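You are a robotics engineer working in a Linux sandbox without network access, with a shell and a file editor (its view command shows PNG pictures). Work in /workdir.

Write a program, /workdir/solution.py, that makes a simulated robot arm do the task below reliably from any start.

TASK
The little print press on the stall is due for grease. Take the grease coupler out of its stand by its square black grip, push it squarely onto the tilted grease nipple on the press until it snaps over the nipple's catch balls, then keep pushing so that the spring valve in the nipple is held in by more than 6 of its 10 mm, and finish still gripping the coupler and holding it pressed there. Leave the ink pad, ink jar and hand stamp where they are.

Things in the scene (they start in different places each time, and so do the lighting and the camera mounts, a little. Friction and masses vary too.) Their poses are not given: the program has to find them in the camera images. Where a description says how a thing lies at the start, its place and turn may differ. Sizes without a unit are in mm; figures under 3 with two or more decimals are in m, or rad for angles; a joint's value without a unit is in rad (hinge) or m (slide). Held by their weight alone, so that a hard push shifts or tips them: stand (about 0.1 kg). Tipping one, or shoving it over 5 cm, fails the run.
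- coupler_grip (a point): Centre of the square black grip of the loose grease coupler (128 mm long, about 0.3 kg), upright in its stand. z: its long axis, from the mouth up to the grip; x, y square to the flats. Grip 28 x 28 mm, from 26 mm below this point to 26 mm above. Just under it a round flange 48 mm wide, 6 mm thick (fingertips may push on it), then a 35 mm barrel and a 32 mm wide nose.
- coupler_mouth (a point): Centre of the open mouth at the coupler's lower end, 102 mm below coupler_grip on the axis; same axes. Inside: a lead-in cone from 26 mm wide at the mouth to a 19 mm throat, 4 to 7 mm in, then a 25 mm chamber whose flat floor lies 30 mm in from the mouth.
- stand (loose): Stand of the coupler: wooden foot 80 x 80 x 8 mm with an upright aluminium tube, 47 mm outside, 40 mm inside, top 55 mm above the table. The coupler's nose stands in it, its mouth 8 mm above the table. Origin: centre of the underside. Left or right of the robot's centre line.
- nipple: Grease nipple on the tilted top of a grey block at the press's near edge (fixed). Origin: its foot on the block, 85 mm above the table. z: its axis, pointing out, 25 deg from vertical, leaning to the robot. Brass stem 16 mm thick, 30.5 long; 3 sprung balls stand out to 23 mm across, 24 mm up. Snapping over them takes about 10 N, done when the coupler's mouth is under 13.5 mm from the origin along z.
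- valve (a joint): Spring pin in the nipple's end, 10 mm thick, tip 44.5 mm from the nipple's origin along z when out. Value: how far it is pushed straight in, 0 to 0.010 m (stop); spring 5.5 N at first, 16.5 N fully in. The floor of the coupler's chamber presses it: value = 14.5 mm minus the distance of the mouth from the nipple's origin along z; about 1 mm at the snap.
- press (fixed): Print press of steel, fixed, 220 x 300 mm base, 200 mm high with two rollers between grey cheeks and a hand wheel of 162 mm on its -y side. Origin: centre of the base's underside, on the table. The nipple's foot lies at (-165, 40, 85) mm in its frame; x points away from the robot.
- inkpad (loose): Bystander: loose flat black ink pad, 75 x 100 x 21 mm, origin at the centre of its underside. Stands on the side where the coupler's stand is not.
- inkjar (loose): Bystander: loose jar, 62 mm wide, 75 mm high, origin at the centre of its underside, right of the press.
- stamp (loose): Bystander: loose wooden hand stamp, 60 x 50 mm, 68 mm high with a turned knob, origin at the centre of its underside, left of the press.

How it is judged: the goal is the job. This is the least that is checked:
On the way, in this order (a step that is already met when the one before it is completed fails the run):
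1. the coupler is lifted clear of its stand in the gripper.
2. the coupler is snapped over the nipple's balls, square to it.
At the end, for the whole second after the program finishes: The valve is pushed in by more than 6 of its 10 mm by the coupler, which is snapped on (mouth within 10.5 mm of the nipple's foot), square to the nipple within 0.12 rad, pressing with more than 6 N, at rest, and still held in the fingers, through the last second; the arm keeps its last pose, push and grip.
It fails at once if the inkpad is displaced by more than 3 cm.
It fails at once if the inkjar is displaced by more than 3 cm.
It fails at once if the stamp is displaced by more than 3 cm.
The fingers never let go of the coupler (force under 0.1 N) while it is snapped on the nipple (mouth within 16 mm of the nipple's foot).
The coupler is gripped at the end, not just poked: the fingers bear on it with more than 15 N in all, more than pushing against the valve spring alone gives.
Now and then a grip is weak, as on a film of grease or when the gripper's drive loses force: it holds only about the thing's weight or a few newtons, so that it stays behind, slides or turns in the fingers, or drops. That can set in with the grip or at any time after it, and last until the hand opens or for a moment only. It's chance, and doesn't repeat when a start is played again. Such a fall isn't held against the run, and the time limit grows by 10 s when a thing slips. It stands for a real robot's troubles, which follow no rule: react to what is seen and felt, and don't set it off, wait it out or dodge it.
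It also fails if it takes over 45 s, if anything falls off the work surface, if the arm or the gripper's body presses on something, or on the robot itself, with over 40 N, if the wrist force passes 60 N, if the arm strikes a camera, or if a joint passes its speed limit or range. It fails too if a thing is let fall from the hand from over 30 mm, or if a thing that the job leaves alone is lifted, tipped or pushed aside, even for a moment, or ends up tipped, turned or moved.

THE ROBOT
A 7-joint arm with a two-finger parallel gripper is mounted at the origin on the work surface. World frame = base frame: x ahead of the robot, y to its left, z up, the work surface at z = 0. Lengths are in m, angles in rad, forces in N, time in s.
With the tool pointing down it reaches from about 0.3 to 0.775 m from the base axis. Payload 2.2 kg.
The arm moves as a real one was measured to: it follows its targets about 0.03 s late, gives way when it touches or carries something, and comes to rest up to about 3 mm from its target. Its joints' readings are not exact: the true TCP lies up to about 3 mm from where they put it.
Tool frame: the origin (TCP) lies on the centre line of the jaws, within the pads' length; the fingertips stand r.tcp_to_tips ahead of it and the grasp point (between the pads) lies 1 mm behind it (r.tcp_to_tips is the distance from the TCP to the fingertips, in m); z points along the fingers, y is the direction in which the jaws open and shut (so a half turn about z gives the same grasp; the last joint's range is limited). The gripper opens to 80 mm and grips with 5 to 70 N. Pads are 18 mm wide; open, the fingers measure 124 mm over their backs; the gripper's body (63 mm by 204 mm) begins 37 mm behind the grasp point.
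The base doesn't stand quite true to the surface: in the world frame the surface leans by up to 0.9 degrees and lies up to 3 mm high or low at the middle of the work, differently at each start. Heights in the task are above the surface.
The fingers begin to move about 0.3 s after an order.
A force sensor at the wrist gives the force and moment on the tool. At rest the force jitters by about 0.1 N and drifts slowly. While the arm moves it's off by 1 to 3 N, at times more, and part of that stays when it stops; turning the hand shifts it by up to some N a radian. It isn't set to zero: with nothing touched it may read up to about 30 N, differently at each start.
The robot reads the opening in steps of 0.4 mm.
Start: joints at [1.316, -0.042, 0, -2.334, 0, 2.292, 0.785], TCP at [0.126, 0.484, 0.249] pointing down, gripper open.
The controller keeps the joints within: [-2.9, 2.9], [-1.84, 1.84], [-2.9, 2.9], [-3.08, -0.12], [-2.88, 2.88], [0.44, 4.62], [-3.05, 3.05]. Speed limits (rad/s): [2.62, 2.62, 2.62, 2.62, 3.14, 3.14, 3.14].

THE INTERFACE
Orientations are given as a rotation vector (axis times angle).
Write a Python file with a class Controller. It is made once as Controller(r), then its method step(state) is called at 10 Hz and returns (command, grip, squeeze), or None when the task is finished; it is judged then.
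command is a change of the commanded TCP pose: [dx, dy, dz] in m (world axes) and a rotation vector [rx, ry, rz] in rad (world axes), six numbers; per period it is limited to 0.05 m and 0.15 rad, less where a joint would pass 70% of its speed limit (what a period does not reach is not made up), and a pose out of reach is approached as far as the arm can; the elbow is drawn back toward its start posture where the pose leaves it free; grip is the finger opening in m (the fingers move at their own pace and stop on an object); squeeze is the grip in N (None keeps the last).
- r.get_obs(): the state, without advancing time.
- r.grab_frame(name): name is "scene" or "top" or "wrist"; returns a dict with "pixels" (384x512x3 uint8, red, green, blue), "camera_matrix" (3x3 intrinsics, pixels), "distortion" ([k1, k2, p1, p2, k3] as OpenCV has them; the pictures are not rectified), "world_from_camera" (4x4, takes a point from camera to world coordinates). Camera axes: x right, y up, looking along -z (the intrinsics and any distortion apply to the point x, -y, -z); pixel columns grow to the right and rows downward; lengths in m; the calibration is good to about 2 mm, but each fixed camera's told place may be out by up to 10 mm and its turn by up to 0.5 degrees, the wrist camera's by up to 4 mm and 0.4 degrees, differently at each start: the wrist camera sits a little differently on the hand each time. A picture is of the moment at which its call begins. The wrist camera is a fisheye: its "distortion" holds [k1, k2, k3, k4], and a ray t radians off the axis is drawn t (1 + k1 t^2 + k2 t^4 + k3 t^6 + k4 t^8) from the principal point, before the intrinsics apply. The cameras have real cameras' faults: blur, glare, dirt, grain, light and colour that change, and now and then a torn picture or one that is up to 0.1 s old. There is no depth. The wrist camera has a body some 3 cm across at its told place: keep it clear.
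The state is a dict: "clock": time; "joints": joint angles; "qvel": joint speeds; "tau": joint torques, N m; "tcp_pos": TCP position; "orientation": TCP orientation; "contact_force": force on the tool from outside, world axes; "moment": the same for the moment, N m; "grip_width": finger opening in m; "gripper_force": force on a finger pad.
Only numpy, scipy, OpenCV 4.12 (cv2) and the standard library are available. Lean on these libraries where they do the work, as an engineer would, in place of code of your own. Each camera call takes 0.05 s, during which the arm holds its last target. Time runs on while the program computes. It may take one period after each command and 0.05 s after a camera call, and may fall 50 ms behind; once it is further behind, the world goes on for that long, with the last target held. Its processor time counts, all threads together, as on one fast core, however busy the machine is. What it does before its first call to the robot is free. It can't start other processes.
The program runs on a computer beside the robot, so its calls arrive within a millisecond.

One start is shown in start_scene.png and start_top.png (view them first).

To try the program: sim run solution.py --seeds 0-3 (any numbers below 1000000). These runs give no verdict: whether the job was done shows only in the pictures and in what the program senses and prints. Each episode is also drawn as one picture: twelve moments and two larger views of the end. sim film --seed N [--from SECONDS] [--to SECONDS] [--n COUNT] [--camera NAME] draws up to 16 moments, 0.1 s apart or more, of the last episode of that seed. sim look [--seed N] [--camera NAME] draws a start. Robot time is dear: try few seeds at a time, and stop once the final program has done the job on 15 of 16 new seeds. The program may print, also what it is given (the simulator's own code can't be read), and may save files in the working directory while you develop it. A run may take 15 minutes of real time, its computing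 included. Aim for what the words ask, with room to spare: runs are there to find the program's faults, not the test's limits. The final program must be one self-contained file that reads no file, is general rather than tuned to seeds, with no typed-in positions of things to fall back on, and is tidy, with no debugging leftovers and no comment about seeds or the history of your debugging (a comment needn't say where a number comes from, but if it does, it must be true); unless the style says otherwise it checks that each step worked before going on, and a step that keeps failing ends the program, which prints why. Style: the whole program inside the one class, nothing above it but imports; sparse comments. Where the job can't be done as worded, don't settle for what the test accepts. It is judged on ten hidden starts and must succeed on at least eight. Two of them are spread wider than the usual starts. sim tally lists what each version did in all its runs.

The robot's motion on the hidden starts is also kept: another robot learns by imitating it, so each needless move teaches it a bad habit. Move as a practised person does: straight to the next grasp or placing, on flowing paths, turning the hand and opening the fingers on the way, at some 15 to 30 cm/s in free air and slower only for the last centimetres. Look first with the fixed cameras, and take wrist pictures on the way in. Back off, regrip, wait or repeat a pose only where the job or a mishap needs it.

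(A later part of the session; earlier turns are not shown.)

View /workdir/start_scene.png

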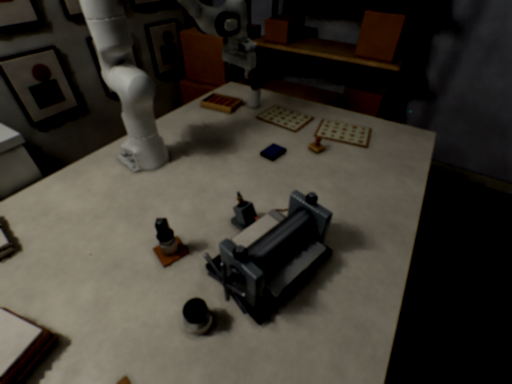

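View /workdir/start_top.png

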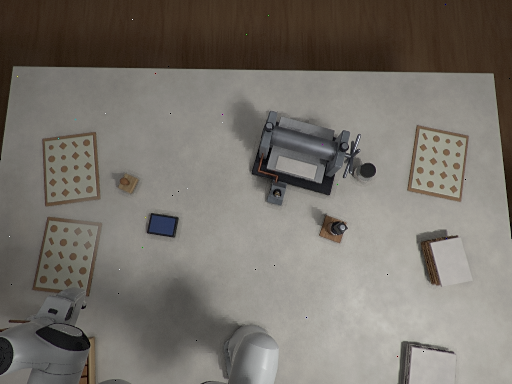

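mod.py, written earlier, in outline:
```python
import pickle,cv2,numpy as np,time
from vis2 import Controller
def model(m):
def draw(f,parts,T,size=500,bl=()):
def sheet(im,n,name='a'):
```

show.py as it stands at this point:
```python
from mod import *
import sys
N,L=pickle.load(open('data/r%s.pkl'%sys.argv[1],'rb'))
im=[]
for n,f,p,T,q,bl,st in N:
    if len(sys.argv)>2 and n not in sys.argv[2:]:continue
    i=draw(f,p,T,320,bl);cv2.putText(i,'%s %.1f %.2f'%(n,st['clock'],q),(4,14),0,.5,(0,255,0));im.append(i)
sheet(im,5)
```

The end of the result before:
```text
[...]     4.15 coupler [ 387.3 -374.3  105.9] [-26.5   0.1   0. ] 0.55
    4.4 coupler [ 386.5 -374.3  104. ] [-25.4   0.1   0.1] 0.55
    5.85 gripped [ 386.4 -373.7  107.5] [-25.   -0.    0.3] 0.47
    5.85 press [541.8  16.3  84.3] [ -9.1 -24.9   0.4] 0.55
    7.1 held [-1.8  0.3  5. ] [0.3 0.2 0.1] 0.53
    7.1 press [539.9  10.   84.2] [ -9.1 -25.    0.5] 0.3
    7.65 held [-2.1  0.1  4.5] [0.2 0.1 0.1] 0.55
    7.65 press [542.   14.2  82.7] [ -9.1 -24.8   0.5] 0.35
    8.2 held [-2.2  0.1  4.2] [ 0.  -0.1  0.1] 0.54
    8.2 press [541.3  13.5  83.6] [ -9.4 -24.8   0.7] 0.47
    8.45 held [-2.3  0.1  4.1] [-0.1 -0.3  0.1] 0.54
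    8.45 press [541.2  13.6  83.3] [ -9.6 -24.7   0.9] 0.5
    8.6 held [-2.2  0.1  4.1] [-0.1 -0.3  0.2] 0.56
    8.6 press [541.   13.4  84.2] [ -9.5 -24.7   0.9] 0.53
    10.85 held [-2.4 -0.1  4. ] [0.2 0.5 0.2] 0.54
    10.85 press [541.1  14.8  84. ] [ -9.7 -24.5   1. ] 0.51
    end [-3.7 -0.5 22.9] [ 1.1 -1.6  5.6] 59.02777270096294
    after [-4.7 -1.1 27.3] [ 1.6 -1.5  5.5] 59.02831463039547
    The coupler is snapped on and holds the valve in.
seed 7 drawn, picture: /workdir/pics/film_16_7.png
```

```bash
cd /workdir; paste data/t0.txt data/t2.txt data/t4.txt | column -t -s$'\t' 2>/dev/null || paste data/t0.txt data/t2.txt data/t4.txt; cat > lg.py <<'E'
from mod import *
import sys
N,L=pickle.load(open('data/r%s.pkl'%sys.argv[1],'rb'))
for st,T,o in L:
    if float(sys.argv[2])<=st['clock']<=float(sys.argv[3]):
        print('%.2f'%st['clock'],(st['tcp_pos']*1e3).round(),st['joints'].round(2),abs(st['qvel']).max().round(2),st['contact_force'].round(1),round(st['grip_width']*1e3,1),round(st['gripper_force'],1),o and o[1])
E
python3 lg.py 2 3.9 9; python3 show.py 2
```

View /workdir/pics/a.png

View /workdir/pics/film_13_2.png

```text
[0. 0. 0.] [ 0.1 -0.1 51.9]	[0. 0. 0.] [-0.  -0.5 49.3]	[0. 0. 0.] [ 0.6  0.9 47.9]
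[-0.  -0.7 -0.1] [ 0.8 -0.4 48. ]	[ 0.7 -0.6  0.7] [ 0.2 -0.8 47.5]	[ 0.2 -0.6  1.4] [ 1.  -0.3 47.5]
[ 0.1 -0.7 -0.2] [ 1.2 -0.8 44.3]	[0.4 0.3 0.6] [ 0.1 -0.7 44.1]	[0.2 0.  0.9] [ 0.4 -0.2 44.2]
[ 0.3 -0.4  0.4] [ 1.  -0.7 40.3]	[ 0.5 -0.6 -0. ] [-0.3 -0.7 39.4]	[-0.2  0.4  0.5] [-0.   0.3 39. ]
[ 0.5 -1.2  0.1] [ 0.9 -0.6 36.4]	[ 0.3  0.1 -0.2] [ 0.  -0.8 35.4]	[0.5 0.2 0.6] [ 0.4  0.  34.9]
[-0.1 -0.9  0.2] [ 1.  -0.6 32.6]	[0.5 0.7 5.5] [ 1.4 -0.1 32.5]	[ 0.5 -0.   0.9] [ 0.6 -0.1 31.7]
[-1.4 -2.3  5.4] [ 0.8 -1.8 28.9]	[0.  0.9 8.4] [ 2.4  0.6 30. ]	[ 0.3 -1.5  7. ] [ 0.7  0.  28.3]
[-2.1 -2.7  8.7] [ 1.9 -1.4 27.5]	[0.5 0.8 8. ] [ 2.5  0.4 28.1]	[-0.4 -0.8  9.7] [ 2.   0.  27.3]
[-0.7 -1.7  5. ] [ 1.2 -1.5 25.5]	[ 2.4  1.  -0.8] [ 2.   0.4 25.1]	[-0.3 -0.6  9. ] [ 1.8  0.1 26.2]
[-0.3 -1.3 -0.9] [ 0.3 -1.9 20.5]	[0.5 0.7 6.3] [ 2.2  0.6 20.5]	[-0.2 -0.1  1.6] [ 0.6 -0.4 22.1]
[-2.7 -2.2  9.2] [ 1.8 -1.  17.2]	[-0.1  1.3  9.8] [ 2.2  0.5 18. ]	[-0.8 -0.8  8.4] [ 1.2 -0.  17.1]
[-1.8 -2.5 10.7] [ 1.6 -1.1 16.2]	[-0.3  1.1 11.2] [ 2.3  0.5 16.9]	[-1.  -0.9  9.8] [ 1.8  0.2 16.4]
[-2.2 -2.5 12. ] [ 1.7 -1.1 14.9]	[-1.   0.6 12.7] [ 2.3  0.6 15.2]	[-1.  -1.3 10.9] [ 1.7  0.1 15.7]
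[-2.9 -2.6 13.6] [ 1.8 -1.1 13. ]	[-1.   0.7 15. ] [ 2.3  0.7 13.5]	[-1.4 -1.3 12.5] [ 1.8  0.1 13.6]
[-3.  -2.6 14.9] [ 1.8 -1.  11.7]	[-1.6  0.8 16. ] [ 2.4  0.7 12.2]	[-1.7 -1.4 14.5] [ 2.   0.2 11.9]
[-3.  -2.9 16.1] [ 1.8 -1.1 10.8]	[-3.   0.1 20.6] [ 2.6  0.8 11.6]	[-2.3 -1.5 15.4] [ 2.   0.2 11.1]
[-4.2 -3.7 23. ] [ 1.8 -1.  10. ]	[-2.8  0.1 21.1] [ 2.5  0.8 11.5]	[-2.3 -1.6 16.4] [ 2.1  0.2 10.2]
[-4.6 -3.7 21.5] [ 2.1 -1.  10. ]	[-3.4 -0.  22.8] [ 2.6  0.9 11.5]	[-2.9 -1.5 18.8] [2.4 0.3 9.4]
[-5.1 -4.  23.2] [ 2.1 -1.  10. ]	[-3.2 -0.1 22.6] [ 2.6  0.9 11.5]	[-3.2 -2.  20.8] [2.6 0.3 9.4]
[-4.9 -4.3 24.2] [ 2.1 -1.  10. ]		[-3.5 -1.8 21.8] [2.7 0.3 9.4]
		[-3.6 -2.1 22.8] [2.9 0.4 9.3]
3.94 [ 322. -337.  186.] [ 0.74 -0.4  -1.57 -2.46 -0.59  2.36  0.22] 0.85 [-0.  -3.8 -5.2] 60.0 0.0 0.06
4.09 [ 323. -329.  169.] [ 0.81 -0.39 -1.64 -2.49 -0.6   2.42  0.19] 0.65 [ 0.3 -1.6 -5.6] 60.0 0.0 0.06
4.19 [ 321. -333.  154.] [ 0.89 -0.38 -1.74 -2.49 -0.6   2.46  0.21] 1.25 [-1.5 -1.7 -5.9] 60.0 0.0 0.06
4.34 [ 322. -335.  142.] [ 0.98 -0.38 -1.85 -2.48 -0.62  2.49  0.25] 0.57 [ 0.  -1.6 -5.5] 60.0 0.0 0.06
4.44 [ 322. -337.  133.] [ 1.04 -0.38 -1.91 -2.48 -0.65  2.51  0.29] 0.66 [-0.6 -2.3 -6.3] 60.0 0.0 0.06
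4.54 [ 321. -336.  123.] [ 1.09 -0.4  -1.97 -2.48 -0.68  2.53  0.32] 0.42 [-1.1 -2.  -6.8] 60.0 0.0 0.06
4.64 [ 321. -337.  115.] [ 1.11 -0.43 -2.   -2.47 -0.72  2.53  0.34] 0.31 [-0.9 -2.2 -6.3] 60.0 0.0 0.06
4.74 [ 320. -338.  111.] [ 1.12 -0.44 -2.02 -2.47 -0.74  2.54  0.36] 0.24 [-0.9 -2.6 -6.5] 60.0 0.0 0.06
4.84 [ 321. -338.  107.] [ 1.14 -0.45 -2.04 -2.47 -0.76  2.54  0.37] 0.21 [-0.6 -1.5 -6.5] 60.0 0.0 0.06
4.94 [ 321. -337.  103.] [ 1.15 -0.46 -2.05 -2.46 -0.78  2.54  0.39] 0.19 [-0.6 -2.  -6.6] 60.0 0.0 0
5.04 [ 321. -337.  101.] [ 1.15 -0.48 -2.05 -2.46 -0.8   2.54  0.4 ] 0.09 [-1.3 -2.  -7.2] 60.0 0.0 0
5.14 [ 322. -338.  101.] [ 1.15 -0.48 -2.05 -2.46 -0.8   2.54  0.4 ] 0.06 [-0.9 -2.4 -6.3] 60.0 0.0 0
5.24 [ 322. -338.  102.] [ 1.15 -0.48 -2.05 -2.46 -0.81  2.54  0.41] 0.06 [-0.9 -2.  -6.8] 60.0 0.0 0
5.34 [ 322. -338.  102.] [ 1.14 -0.49 -2.04 -2.46 -0.82  2.53  0.41] 0.07 [-0.9 -2.1 -6.5] 53.7 0.0 0
5.44 [ 322. -338.  101.] [ 1.14 -0.49 -2.04 -2.46 -0.82  2.53  0.41] 0.06 [-1.  -2.  -6.4] 44.2 0.0 0
5.54 [ 322. -338.  101.] [ 1.13 -0.5  -2.04 -2.46 -0.83  2.53  0.42] 0.05 [-1.2 -2.1 -6.6] 34.4 0.0 0
5.64 [ 322. -338.  101.] [ 1.13 -0.5  -2.03 -2.46 -0.83  2.52  0.42] 0.05 [-0.6 -2.  -7.1] 27.7 59.4 0
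5.79 [ 322. -338.  103.] [ 1.12 -0.5  -2.02 -2.46 -0.83  2.52  0.42] 0.28 [ -1.   -1.8 -11.8] 27.7 59.4 0
5.89 [ 323. -338.  113.] [ 1.07 -0.5  -1.97 -2.46 -0.81  2.5   0.41] 0.68 [  0.1  -2.5 -11.5] 27.7 59.4 0
5.99 [ 323. -340.  131.] [ 1.   -0.47 -1.88 -2.46 -0.76  2.47  0.37] 1.06 [ -0.7  -2.5 -11.3] 27.7 59.4 0
6.09 [ 322. -340.  155.] [ 0.89 -0.43 -1.75 -2.47 -0.68  2.43  0.32] 1.48 [ -1.7  -3.  -10.5] 27.7 59.4 0
6.19 [ 322. -338.  182.] [ 0.75 -0.4  -1.59 -2.47 -0.61  2.38  0.28] 1.76 [ -0.7  -2.1 -10.6] 27.7 59.4 0
6.29 [ 324. -332.  209.] [ 0.6  -0.4  -1.41 -2.47 -0.55  2.33  0.26] 1.83 [ -0.7  -4.2 -10. ] 27.7 59.4 0
6.39 [ 329. -313.  229.] [ 0.47 -0.43 -1.24 -2.5  -0.53  2.31  0.3 ] 1.5 [-1.1 -4.5 -9.8] 27.7 59.4 0
6.49 [ 335. -283.  239.] [ 0.38 -0.48 -1.11 -2.56 -0.53  2.32  0.39] 1.14 [-0.3 -1.8 -9.1] 27.7 59.4 0
6.64 [ 339. -258.  242.] [ 0.31 -0.5  -1.01 -2.62 -0.52  2.36  0.47] 0.69 [ -3.1  -6.5 -13. ] 27.7 59.4 0
6.74 [ 350. -234.  250.] [ 0.27 -0.52 -0.92 -2.66 -0.51  2.41  0.55] 1.1 [ 1.  -3.7 -9.9] 27.7 59.4 0
6.84 [ 357. -201.  255.] [ 0.23 -0.55 -0.81 -2.72 -0.49  2.45  0.64] 0.96 [ 0.6 -0.6 -9.1] 27.7 59.4 0
6.94 [ 363. -175.  256.] [ 0.19 -0.56 -0.72 -2.77 -0.48  2.51  0.73] 0.84 [-0.5 -1.6 -9.8] 27.7 59.4 0
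7.04 [ 369. -152.  257.] [ 0.16 -0.56 -0.64 -2.81 -0.47  2.56  0.82] 0.86 [ -1.1  -1.9 -10.5] 27.7 59.4 0
7.14 [ 376. -129.  259.] [ 0.14 -0.56 -0.56 -2.84 -0.45  2.61  0.9 ] 0.91 [ 0.9 -2.2 -9.5] 27.7 59.4 0
7.29 [ 381. -109.  260.] [ 0.13 -0.56 -0.5  -2.86 -0.45  2.65  0.99] 0.68 [ -2.3  -5.5 -10.5] 27.7 59.4 0
7.39 [388. -90. 263.] [ 0.11 -0.55 -0.43 -2.88 -0.45  2.7   1.08] 1.04 [-1.8 -3.4 -9.3] 27.7 59.4 0
7.49 [394. -66. 261.] [ 0.11 -0.53 -0.35 -2.89 -0.45  2.75  1.18] 0.95 [ -0.7  -0.6 -10.2] 27.7 59.4 0
7.59 [400. -51. 257.] [ 0.09 -0.5  -0.29 -2.9  -0.46  2.8   1.26] 0.79 [-0.9 -1.5 -9.8] 27.7 59.4 0
7.74 [405. -44. 253.] [ 0.06 -0.47 -0.24 -2.9  -0.48  2.85  1.33] 0.54 [ -2.2  -4.1 -10. ] 27.7 59.4 0
7.84 [410. -38. 244.] [ 0.03 -0.42 -0.2  -2.9  -0.51  2.91  1.38] 0.73 [-2.3 -1.9 -8.4] 27.7 59.4 0
7.99 [415. -39. 223.] [-0.02 -0.34 -0.17 -2.89 -0.54  2.99  1.42] 0.42 [ -2.2  -1.8 -10.7] 27.7 59.4 0
8.09 [419. -41. 217.] [-0.05 -0.3  -0.14 -2.88 -0.56  3.02  1.44] 0.39 [-1.3 -2.2 -8.8] 27.7 59.4 0
8.24 [422. -40. 209.] [-0.08 -0.26 -0.12 -2.88 -0.58  3.05  1.47] 0.19 [ -1.5  -1.6 -10.2] 27.7 59.4 0
8.34 [423. -40. 207.] [-0.09 -0.25 -0.11 -2.87 -0.59  3.06  1.48] 0.1 [ -1.2  -1.9 -10.8] 27.7 59.4 0
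8.44 [424. -40. 205.] [-0.1  -0.24 -0.1  -2.87 -0.59  3.07  1.48] 0.17 [-1.  -2.5 -9.9] 27.7 59.4 0
8.54 [426. -41. 202.] [-0.13 -0.22 -0.08 -2.86 -0.6   3.08  1.49] 0.25 [ -1.   -1.7 -10.1] 27.7 59.4 0
8.64 [427. -41. 198.] [-0.15 -0.2  -0.05 -2.86 -0.62  3.1   1.51] 0.27 [ -0.9  -2.6 -10.6] 27.7 59.4 0
8.74 [429. -42. 194.] [-0.18 -0.18 -0.03 -2.85 -0.64  3.11  1.53] 0.31 [ -0.8  -1.9 -10.8] 27.7 59.4 0
8.84 [431. -42. 192.] [-0.21 -0.17 -0.   -2.84 -0.66  3.12  1.55] 0.35 [-2.8 -0.8 -5.6] 28.0 24.3 0
8.94 [433. -41. 190.] [-0.25 -0.15  0.03 -2.83 -0.69  3.14  1.57] 0.32 [-4.5 -0.2 -3.2] 27.7 60.0 0
```

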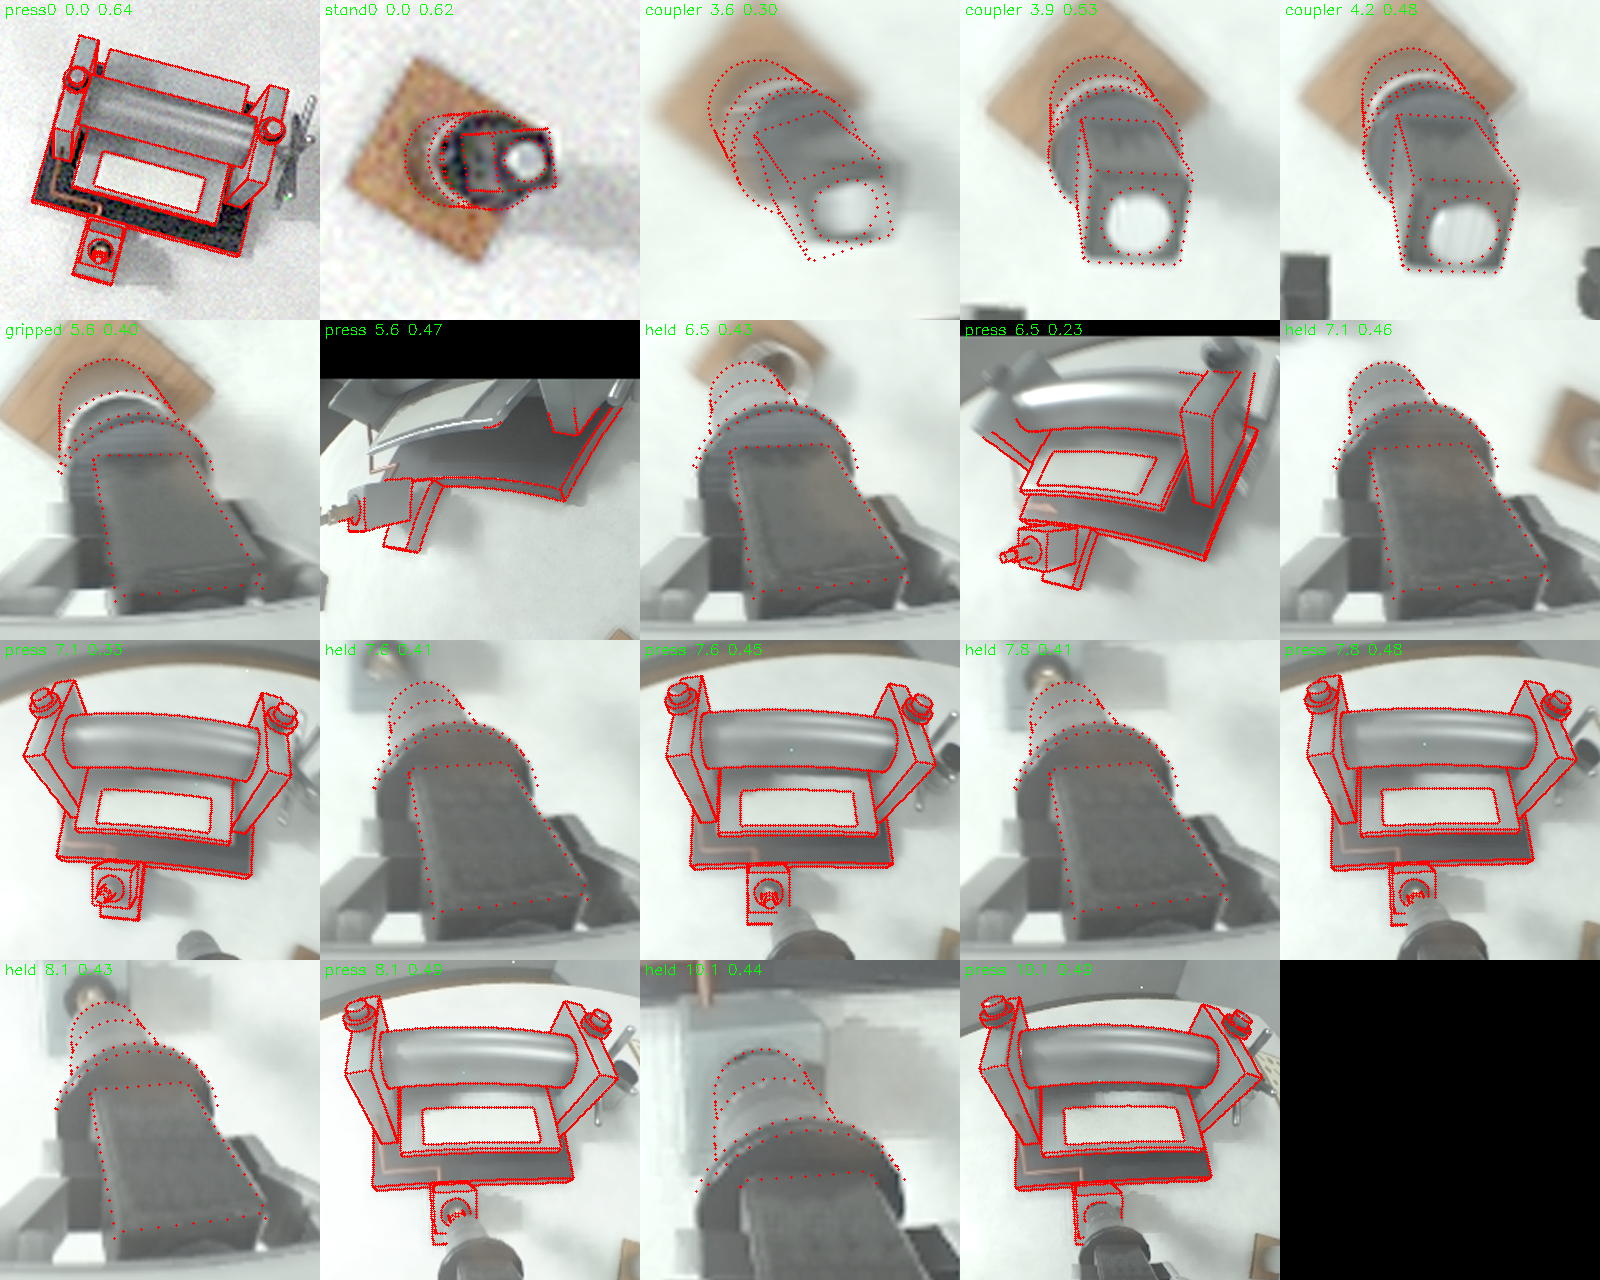

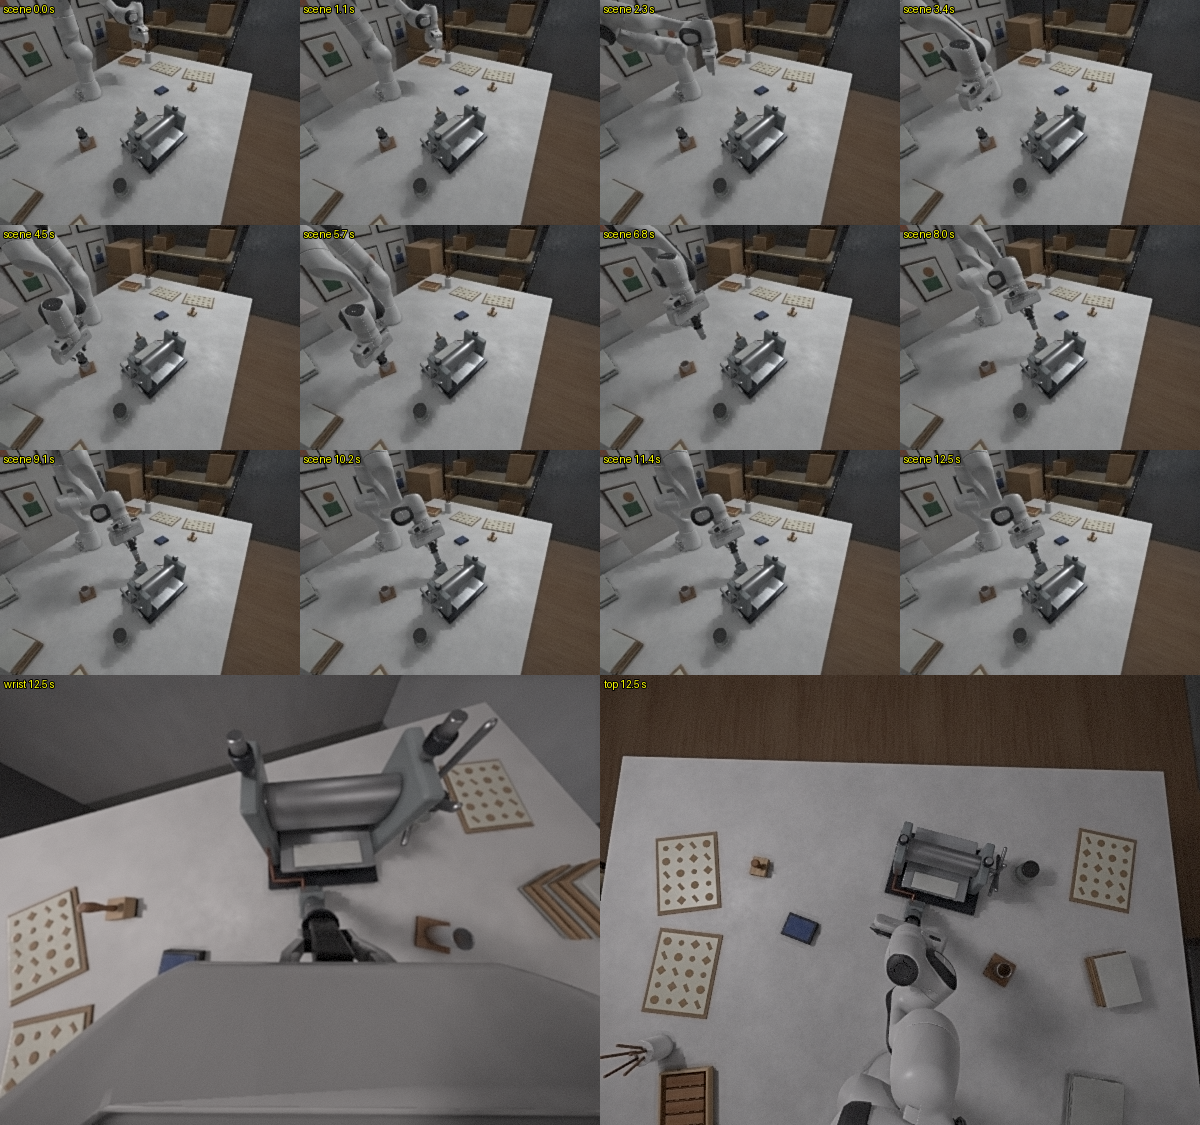

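```bash
cd /workdir; cat > kin.py <<'E'
import numpy as np
from scipy.spatial.transform import Rotation as R
DH=[(0,.333,0),(0,0,-1),(0,.316,1),(.0825,0,1),(-.0825,.384,-1),(0,0,1),(.088,0,1)]
Q0=np.array([1.316,-.042,0,-2.334,0,2.292,.785]);LO=np.array([-2.9,-1.84,-2.9,-3.08,-2.88,.44,-3.05]);HI=np.array([2.9,1.84,2.9,-.12,2.88,4.62,3.05]);VM=np.array([2.62]*4+[3.14]*3)
def fk(q,L=.2114):
    T=np.eye(4);Ts=[]
    for (a,d,s),t in zip(DH,q):
        ca,sa,ct,st=1-abs(s),s,np.cos(t),np.sin(t)
        T=T@np.array([[ct,-st,0,a],[st*ca,ct*ca,-sa,-d*sa],[st*sa,ct*sa,ca,d*ca],[0,0,0,1]]);Ts.append(T)
    k=.5**.5;T=T@np.array([[k,k,0,0],[-k,k,0,0],[0,0,1,L],[0,0,0,1]]);Ts=np.array(Ts)
    return T,np.r_[np.cross(Ts[:,:3,2],T[:3,3]-Ts[:,:3,3]).T,Ts[:,:3,2].T],Ts
def diff(A,B):return np.r_[A[:3,3]-B[:3,3],R.from_matrix(A[:3,:3]@B[:3,:3].T).as_rotvec()]
def follow(q,Ts):
    vmax=0;mar=9;Q=[]
    for G in Ts:
        q0=q
        for i in range(3):
            T,J,_=fk(q);P=J.T@np.linalg.inv(J@J.T+1e-4*np.eye(6));q=q+P@diff(G,T)+(np.eye(7)-P@J)@(Q0-q)*.002
        vmax=max(vmax,(abs(q-q0)/VM).max()*10);mar=min(mar,(q-LO).min(),(HI-q).min());Q.append(q)
    return q,vmax,mar,np.array(Q)
E
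cat > t2.py <<'E'
from mod import *
from kin import *
from scipy.interpolate import BSpline
np.set_printoptions(precision=2)
for s in (2,1,7):
    N,L=pickle.load(open('data/r%d.pkl'%s,'rb'))
    Q=follow(Q0,[l[1] for l in L])[3];print(diff(fk(L[0][0]['joints'])[0],L[0][1])[:3]*1e3,Q[45],L[46][0]['joints'],Q[-1],L[-1][0]['joints'])
flip=c.pose(turn=(np.pi,0,0));D=lambda p,y:c.pose(p,(0,0,y))@flip
def sp(S,Ts):
    P=np.array([np.zeros(6)]+[diff(T,S) for T in Ts]);b=BSpline(np.pad(np.linspace(0,1,len(P)-1),2,'edge'),P,2);g=np.linspace(0,1,200)
    l=np.r_[0,np.cumsum(np.linalg.norm(np.diff(b(g)[:,:3],axis=0),axis=1))];return [c.moved(S,x) for x in b(np.interp(np.arange(0,l[-1]+.025,.025),l,g))],l[-1]
S=fk(Q0)[0]
for p in [(.32,-.337),(.28,-.4),(.3,-.22),(.43,-.22),(.3,.3)]:
  for rr in (0,.45,.55):
    y=0.1;m=(S[:3,3]+[*p,.24])/2;m[:2]*=max(1,rr/np.hypot(*m[:2]))
    a,l=sp(S,[D(m,.7)]+[D((*p,.11+h),y) for h in (.13,.04,0)]);q,v,mar,_=follow(Q0,a)
    N=c.pose((.46,0,.085),(0,-TILT,0));b,_=sp(a[-1],[c.pose((0,0,h))@a[-1] for h in (.03,.14)]+[N@c.pose((0,0,h+.1))@flip for h in (.11,.065,0)]);q2,v2,m2,_=follow(q,b)
    print(p,rr,round(l,2),q,round(v,2),round(mar,2),q2,round(v2,2),round(m2,2))
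E
python3 t2.py; cat > t3.py <<'E'
from mod import *
np.set_printoptions(precision=1)
b,cy=c.box,c.cylinder
for w,fl,cap in [(27,cy((0,0,-29),48,6),1),(28,cy((0,0,-29),48,6),1),(28,cy((0,0,-28.5),47.5,1),1),(27,cy((0,0,-28.5),47.5,1),1),(28,cy((0,0,-29),47,1),1)]:
    body=[b((0,0,0),(w,w,52)),cy((0,0,26.5),20,2),fl,cy((0,0,-51),35,42),cy((0,0,-87),32,30)];o=[]
    for s in (0,1,2,3,4,5,7):
        N,L=pickle.load(open('data/r%d.pkl'%s,'rb'));_,f,_,T,_,bl,_=N[-4];f=c.prep(f,'wrist');A=np.kron(np.eye(2),T[:3,:3])
        for i in range(3):T,_,q=c.fit(f,body,T,A@cov(.002,.0015,.004,.003,.03,.005)@A.T,bl)
        E=N[-1][1]['world_from_camera']@np.linalg.inv(f['world_from_camera'])@T
        o.append([*(np.linalg.inv(N[-1][3])@E@[0,0,-.102,1])[:3]*1e3,q*100])
    print(np.array(o).T)
E
python3 t3.py
```

```text
[-1.44  5.84 -0.12] [ 1.27 -0.38 -2.16 -2.48 -0.64  2.6   0.29] [ 1.15 -0.48 -2.05 -2.46 -0.81  2.54  0.41] [-0.15 -0.04 -0.14 -2.74 -1.09  3.16  1.91] [-0.49 -0.06  0.21 -2.75 -1.08  3.18  1.91]
[-1.63  5.79 -0.12] [ 0.31  0.17 -0.91 -2.62  0.33  2.71  0.5 ] [-0.17  0.12 -0.47 -2.63  0.14  2.73  0.63] [ 1.16 -0.08 -1.   -2.8  -0.06  3.18  0.72] [ 0.62 -0.06 -0.31 -2.77  0.67  3.16  0.15]
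[-1.76  5.76 -0.13] [ 0.06  0.51 -0.81 -2.23  0.63  2.5   0.03] [-0.33  0.39 -0.42 -2.26  0.3   2.59  0.24] [ 0.48  0.06 -0.51 -2.63 -0.48  3.1   1.4 ] [-0.13  0.04  0.07 -2.61 -0.69  3.08  1.57]
(0.32, -0.337) 0 0.94 [ 1.24 -0.35 -2.13 -2.49 -0.6   2.6   0.3 ] 1.01 -0.01 [ 0.11 -0.15 -0.26 -2.89 -0.6   3.19  1.24] 1.35 0.1
(0.32, -0.337) 0.45 1.0 [ 0.21  0.32 -0.96 -2.49  0.53  2.62 -0.51] 1.08 0.36 [ 0.12 -0.15 -0.28 -2.89 -0.62  3.19  1.25] 1.15 0.1
(0.32, -0.337) 0.55 1.06 [ 0.24  0.33 -0.98 -2.49  0.56  2.61 -0.52] 1.04 0.5 [ 0.11 -0.15 -0.27 -2.89 -0.61  3.19  1.24] 1.37 0.1
(0.28, -0.4) 0 1.0 [ 1.   -0.54 -2.03 -2.38 -0.82  2.46  0.3 ] 0.57 -0.07 [ 0.16 -0.14 -0.34 -2.88 -0.7   3.18  1.31] 0.61 0.11
(0.28, -0.4) 0.45 1.06 [ 1.18 -0.4  -2.2  -2.41 -0.61  2.56  0.15] 1.2 0.33 [ 0.06 -0.15 -0.18 -2.91 -0.47  3.2   1.14] 1.38 0.09
(0.28, -0.4) 0.55 1.12 [ 0.08  0.42 -0.98 -2.4   0.65  2.55 -0.73] 1.65 0.49 [ 1.92  0.89 -1.67 -2.76  1.66  2.43 -0.29] 1.28 0.2
(0.3, -0.22) 0 0.83 [ 0.64 -0.13 -1.36 -2.81 -0.34  2.76  0.29] 0.74 -0.0 [ 0.17 -0.14 -0.34 -2.88 -0.71  3.18  1.32] 0.84 0.11
(0.3, -0.22) 0.45 0.88 [ 0.58 -0.1  -1.27 -2.81 -0.27  2.77  0.24] 0.69 0.25 [ 0.16 -0.14 -0.33 -2.88 -0.7   3.18  1.31] 0.72 0.11
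(0.3, -0.22) 0.55 0.93 [ 0.56 -0.1  -1.26 -2.81 -0.26  2.77  0.23] 0.52 0.27 [ 0.16 -0.14 -0.33 -2.88 -0.69  3.19  1.31] 0.74 0.11
(0.43, -0.22) 0 0.87 [ 0.43  0.33 -0.84 -2.44  0.49  2.61 -0.14] 0.49 0.17 [ 0.22 -0.14 -0.41 -2.87 -0.78  3.18  1.37] 0.58 0.12
(0.43, -0.22) 0.45 0.9 [ 0.39  0.32 -0.81 -2.44  0.47  2.61 -0.12] 0.45 0.43 [ 0.19 -0.14 -0.37 -2.88 -0.74  3.18  1.34] 0.54 0.11
(0.43, -0.22) 0.55 0.94 [ 0.37  0.31 -0.79 -2.44  0.45  2.62 -0.11] 0.43 0.6 [ 0.17 -0.14 -0.34 -2.88 -0.71  3.18  1.32] 0.51 0.11
(0.3, 0.3) 0 0.36 [ 1.    0.08 -0.2  -2.65  0.04  2.73  1.44] 0.28 0.43 [ 0.28 -0.14 -0.48 -2.86 -0.84  3.17  1.42] 0.53 0.12
(0.3, 0.3) 0.45 0.36 [ 1.    0.08 -0.21 -2.65  0.04  2.73  1.44] 0.28 0.43 [ 0.28 -0.14 -0.48 -2.86 -0.85  3.17  1.43] 0.53 0.12
(0.3, 0.3) 0.55 0.4 [ 1.04  0.09 -0.25 -2.65  0.05  2.73  1.43] 0.28 0.43 [ 0.32 -0.15 -0.53 -2.86 -0.88  3.16  1.46] 0.54 0.12
[[ 2.9  2.5  3.5  0.3  2.6  1.   2.7]
 [ 0.4 -0.3 -0.2 -0.2  0.7 -0.4 -1.2]
 [ 9.   6.7 11.2  5.1  8.1  6.2  5.7]
 [47.4 47.8 42.5 52.3 65.  58.6 55.7]]
[[ 2.9  2.7  3.8  0.9  2.9  1.2  3. ]
 [-0.  -0.2 -0.2 -0.   0.5 -0.4 -1.4]
 [ 7.3  7.4 10.9  5.9  7.8  6.4  5. ]
 [48.6 45.8 42.6 54.5 61.7 57.8 56. ]]
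[[ 4.   3.8  2.2  1.8  2.4  2.5  3.7]
 [ 0.4  0.2 -0.5  1.1  0.4  0.4 -1. ]
 [ 8.2  8.7  6.5  9.1  7.6  8.1  6.3]
 [45.6 48.4 40.1 47.9 53.6 53.  47.8]]
[[ 3.7  3.7  4.9  1.4  3.4  2.3  3.7]
 [ 0.6  0.2  0.8  1.1  1.3  0.4 -0.8]
 [ 9.5  7.9 13.3  8.7  9.5  8.1  6.9]
 [50.3 45.8 40.6 52.7 53.5 54.9 54.4]]
[[ 4.2  3.9  5.6  2.1  2.3  2.5  3.8]
 [ 0.4  0.2  0.6  1.2  0.2  0.4 -1. ]
 [ 8.4  8.9 12.9 10.1  7.8  8.7  6.3]
 [44.  48.  39.  46.6 53.2 53.2 47. ]]
```

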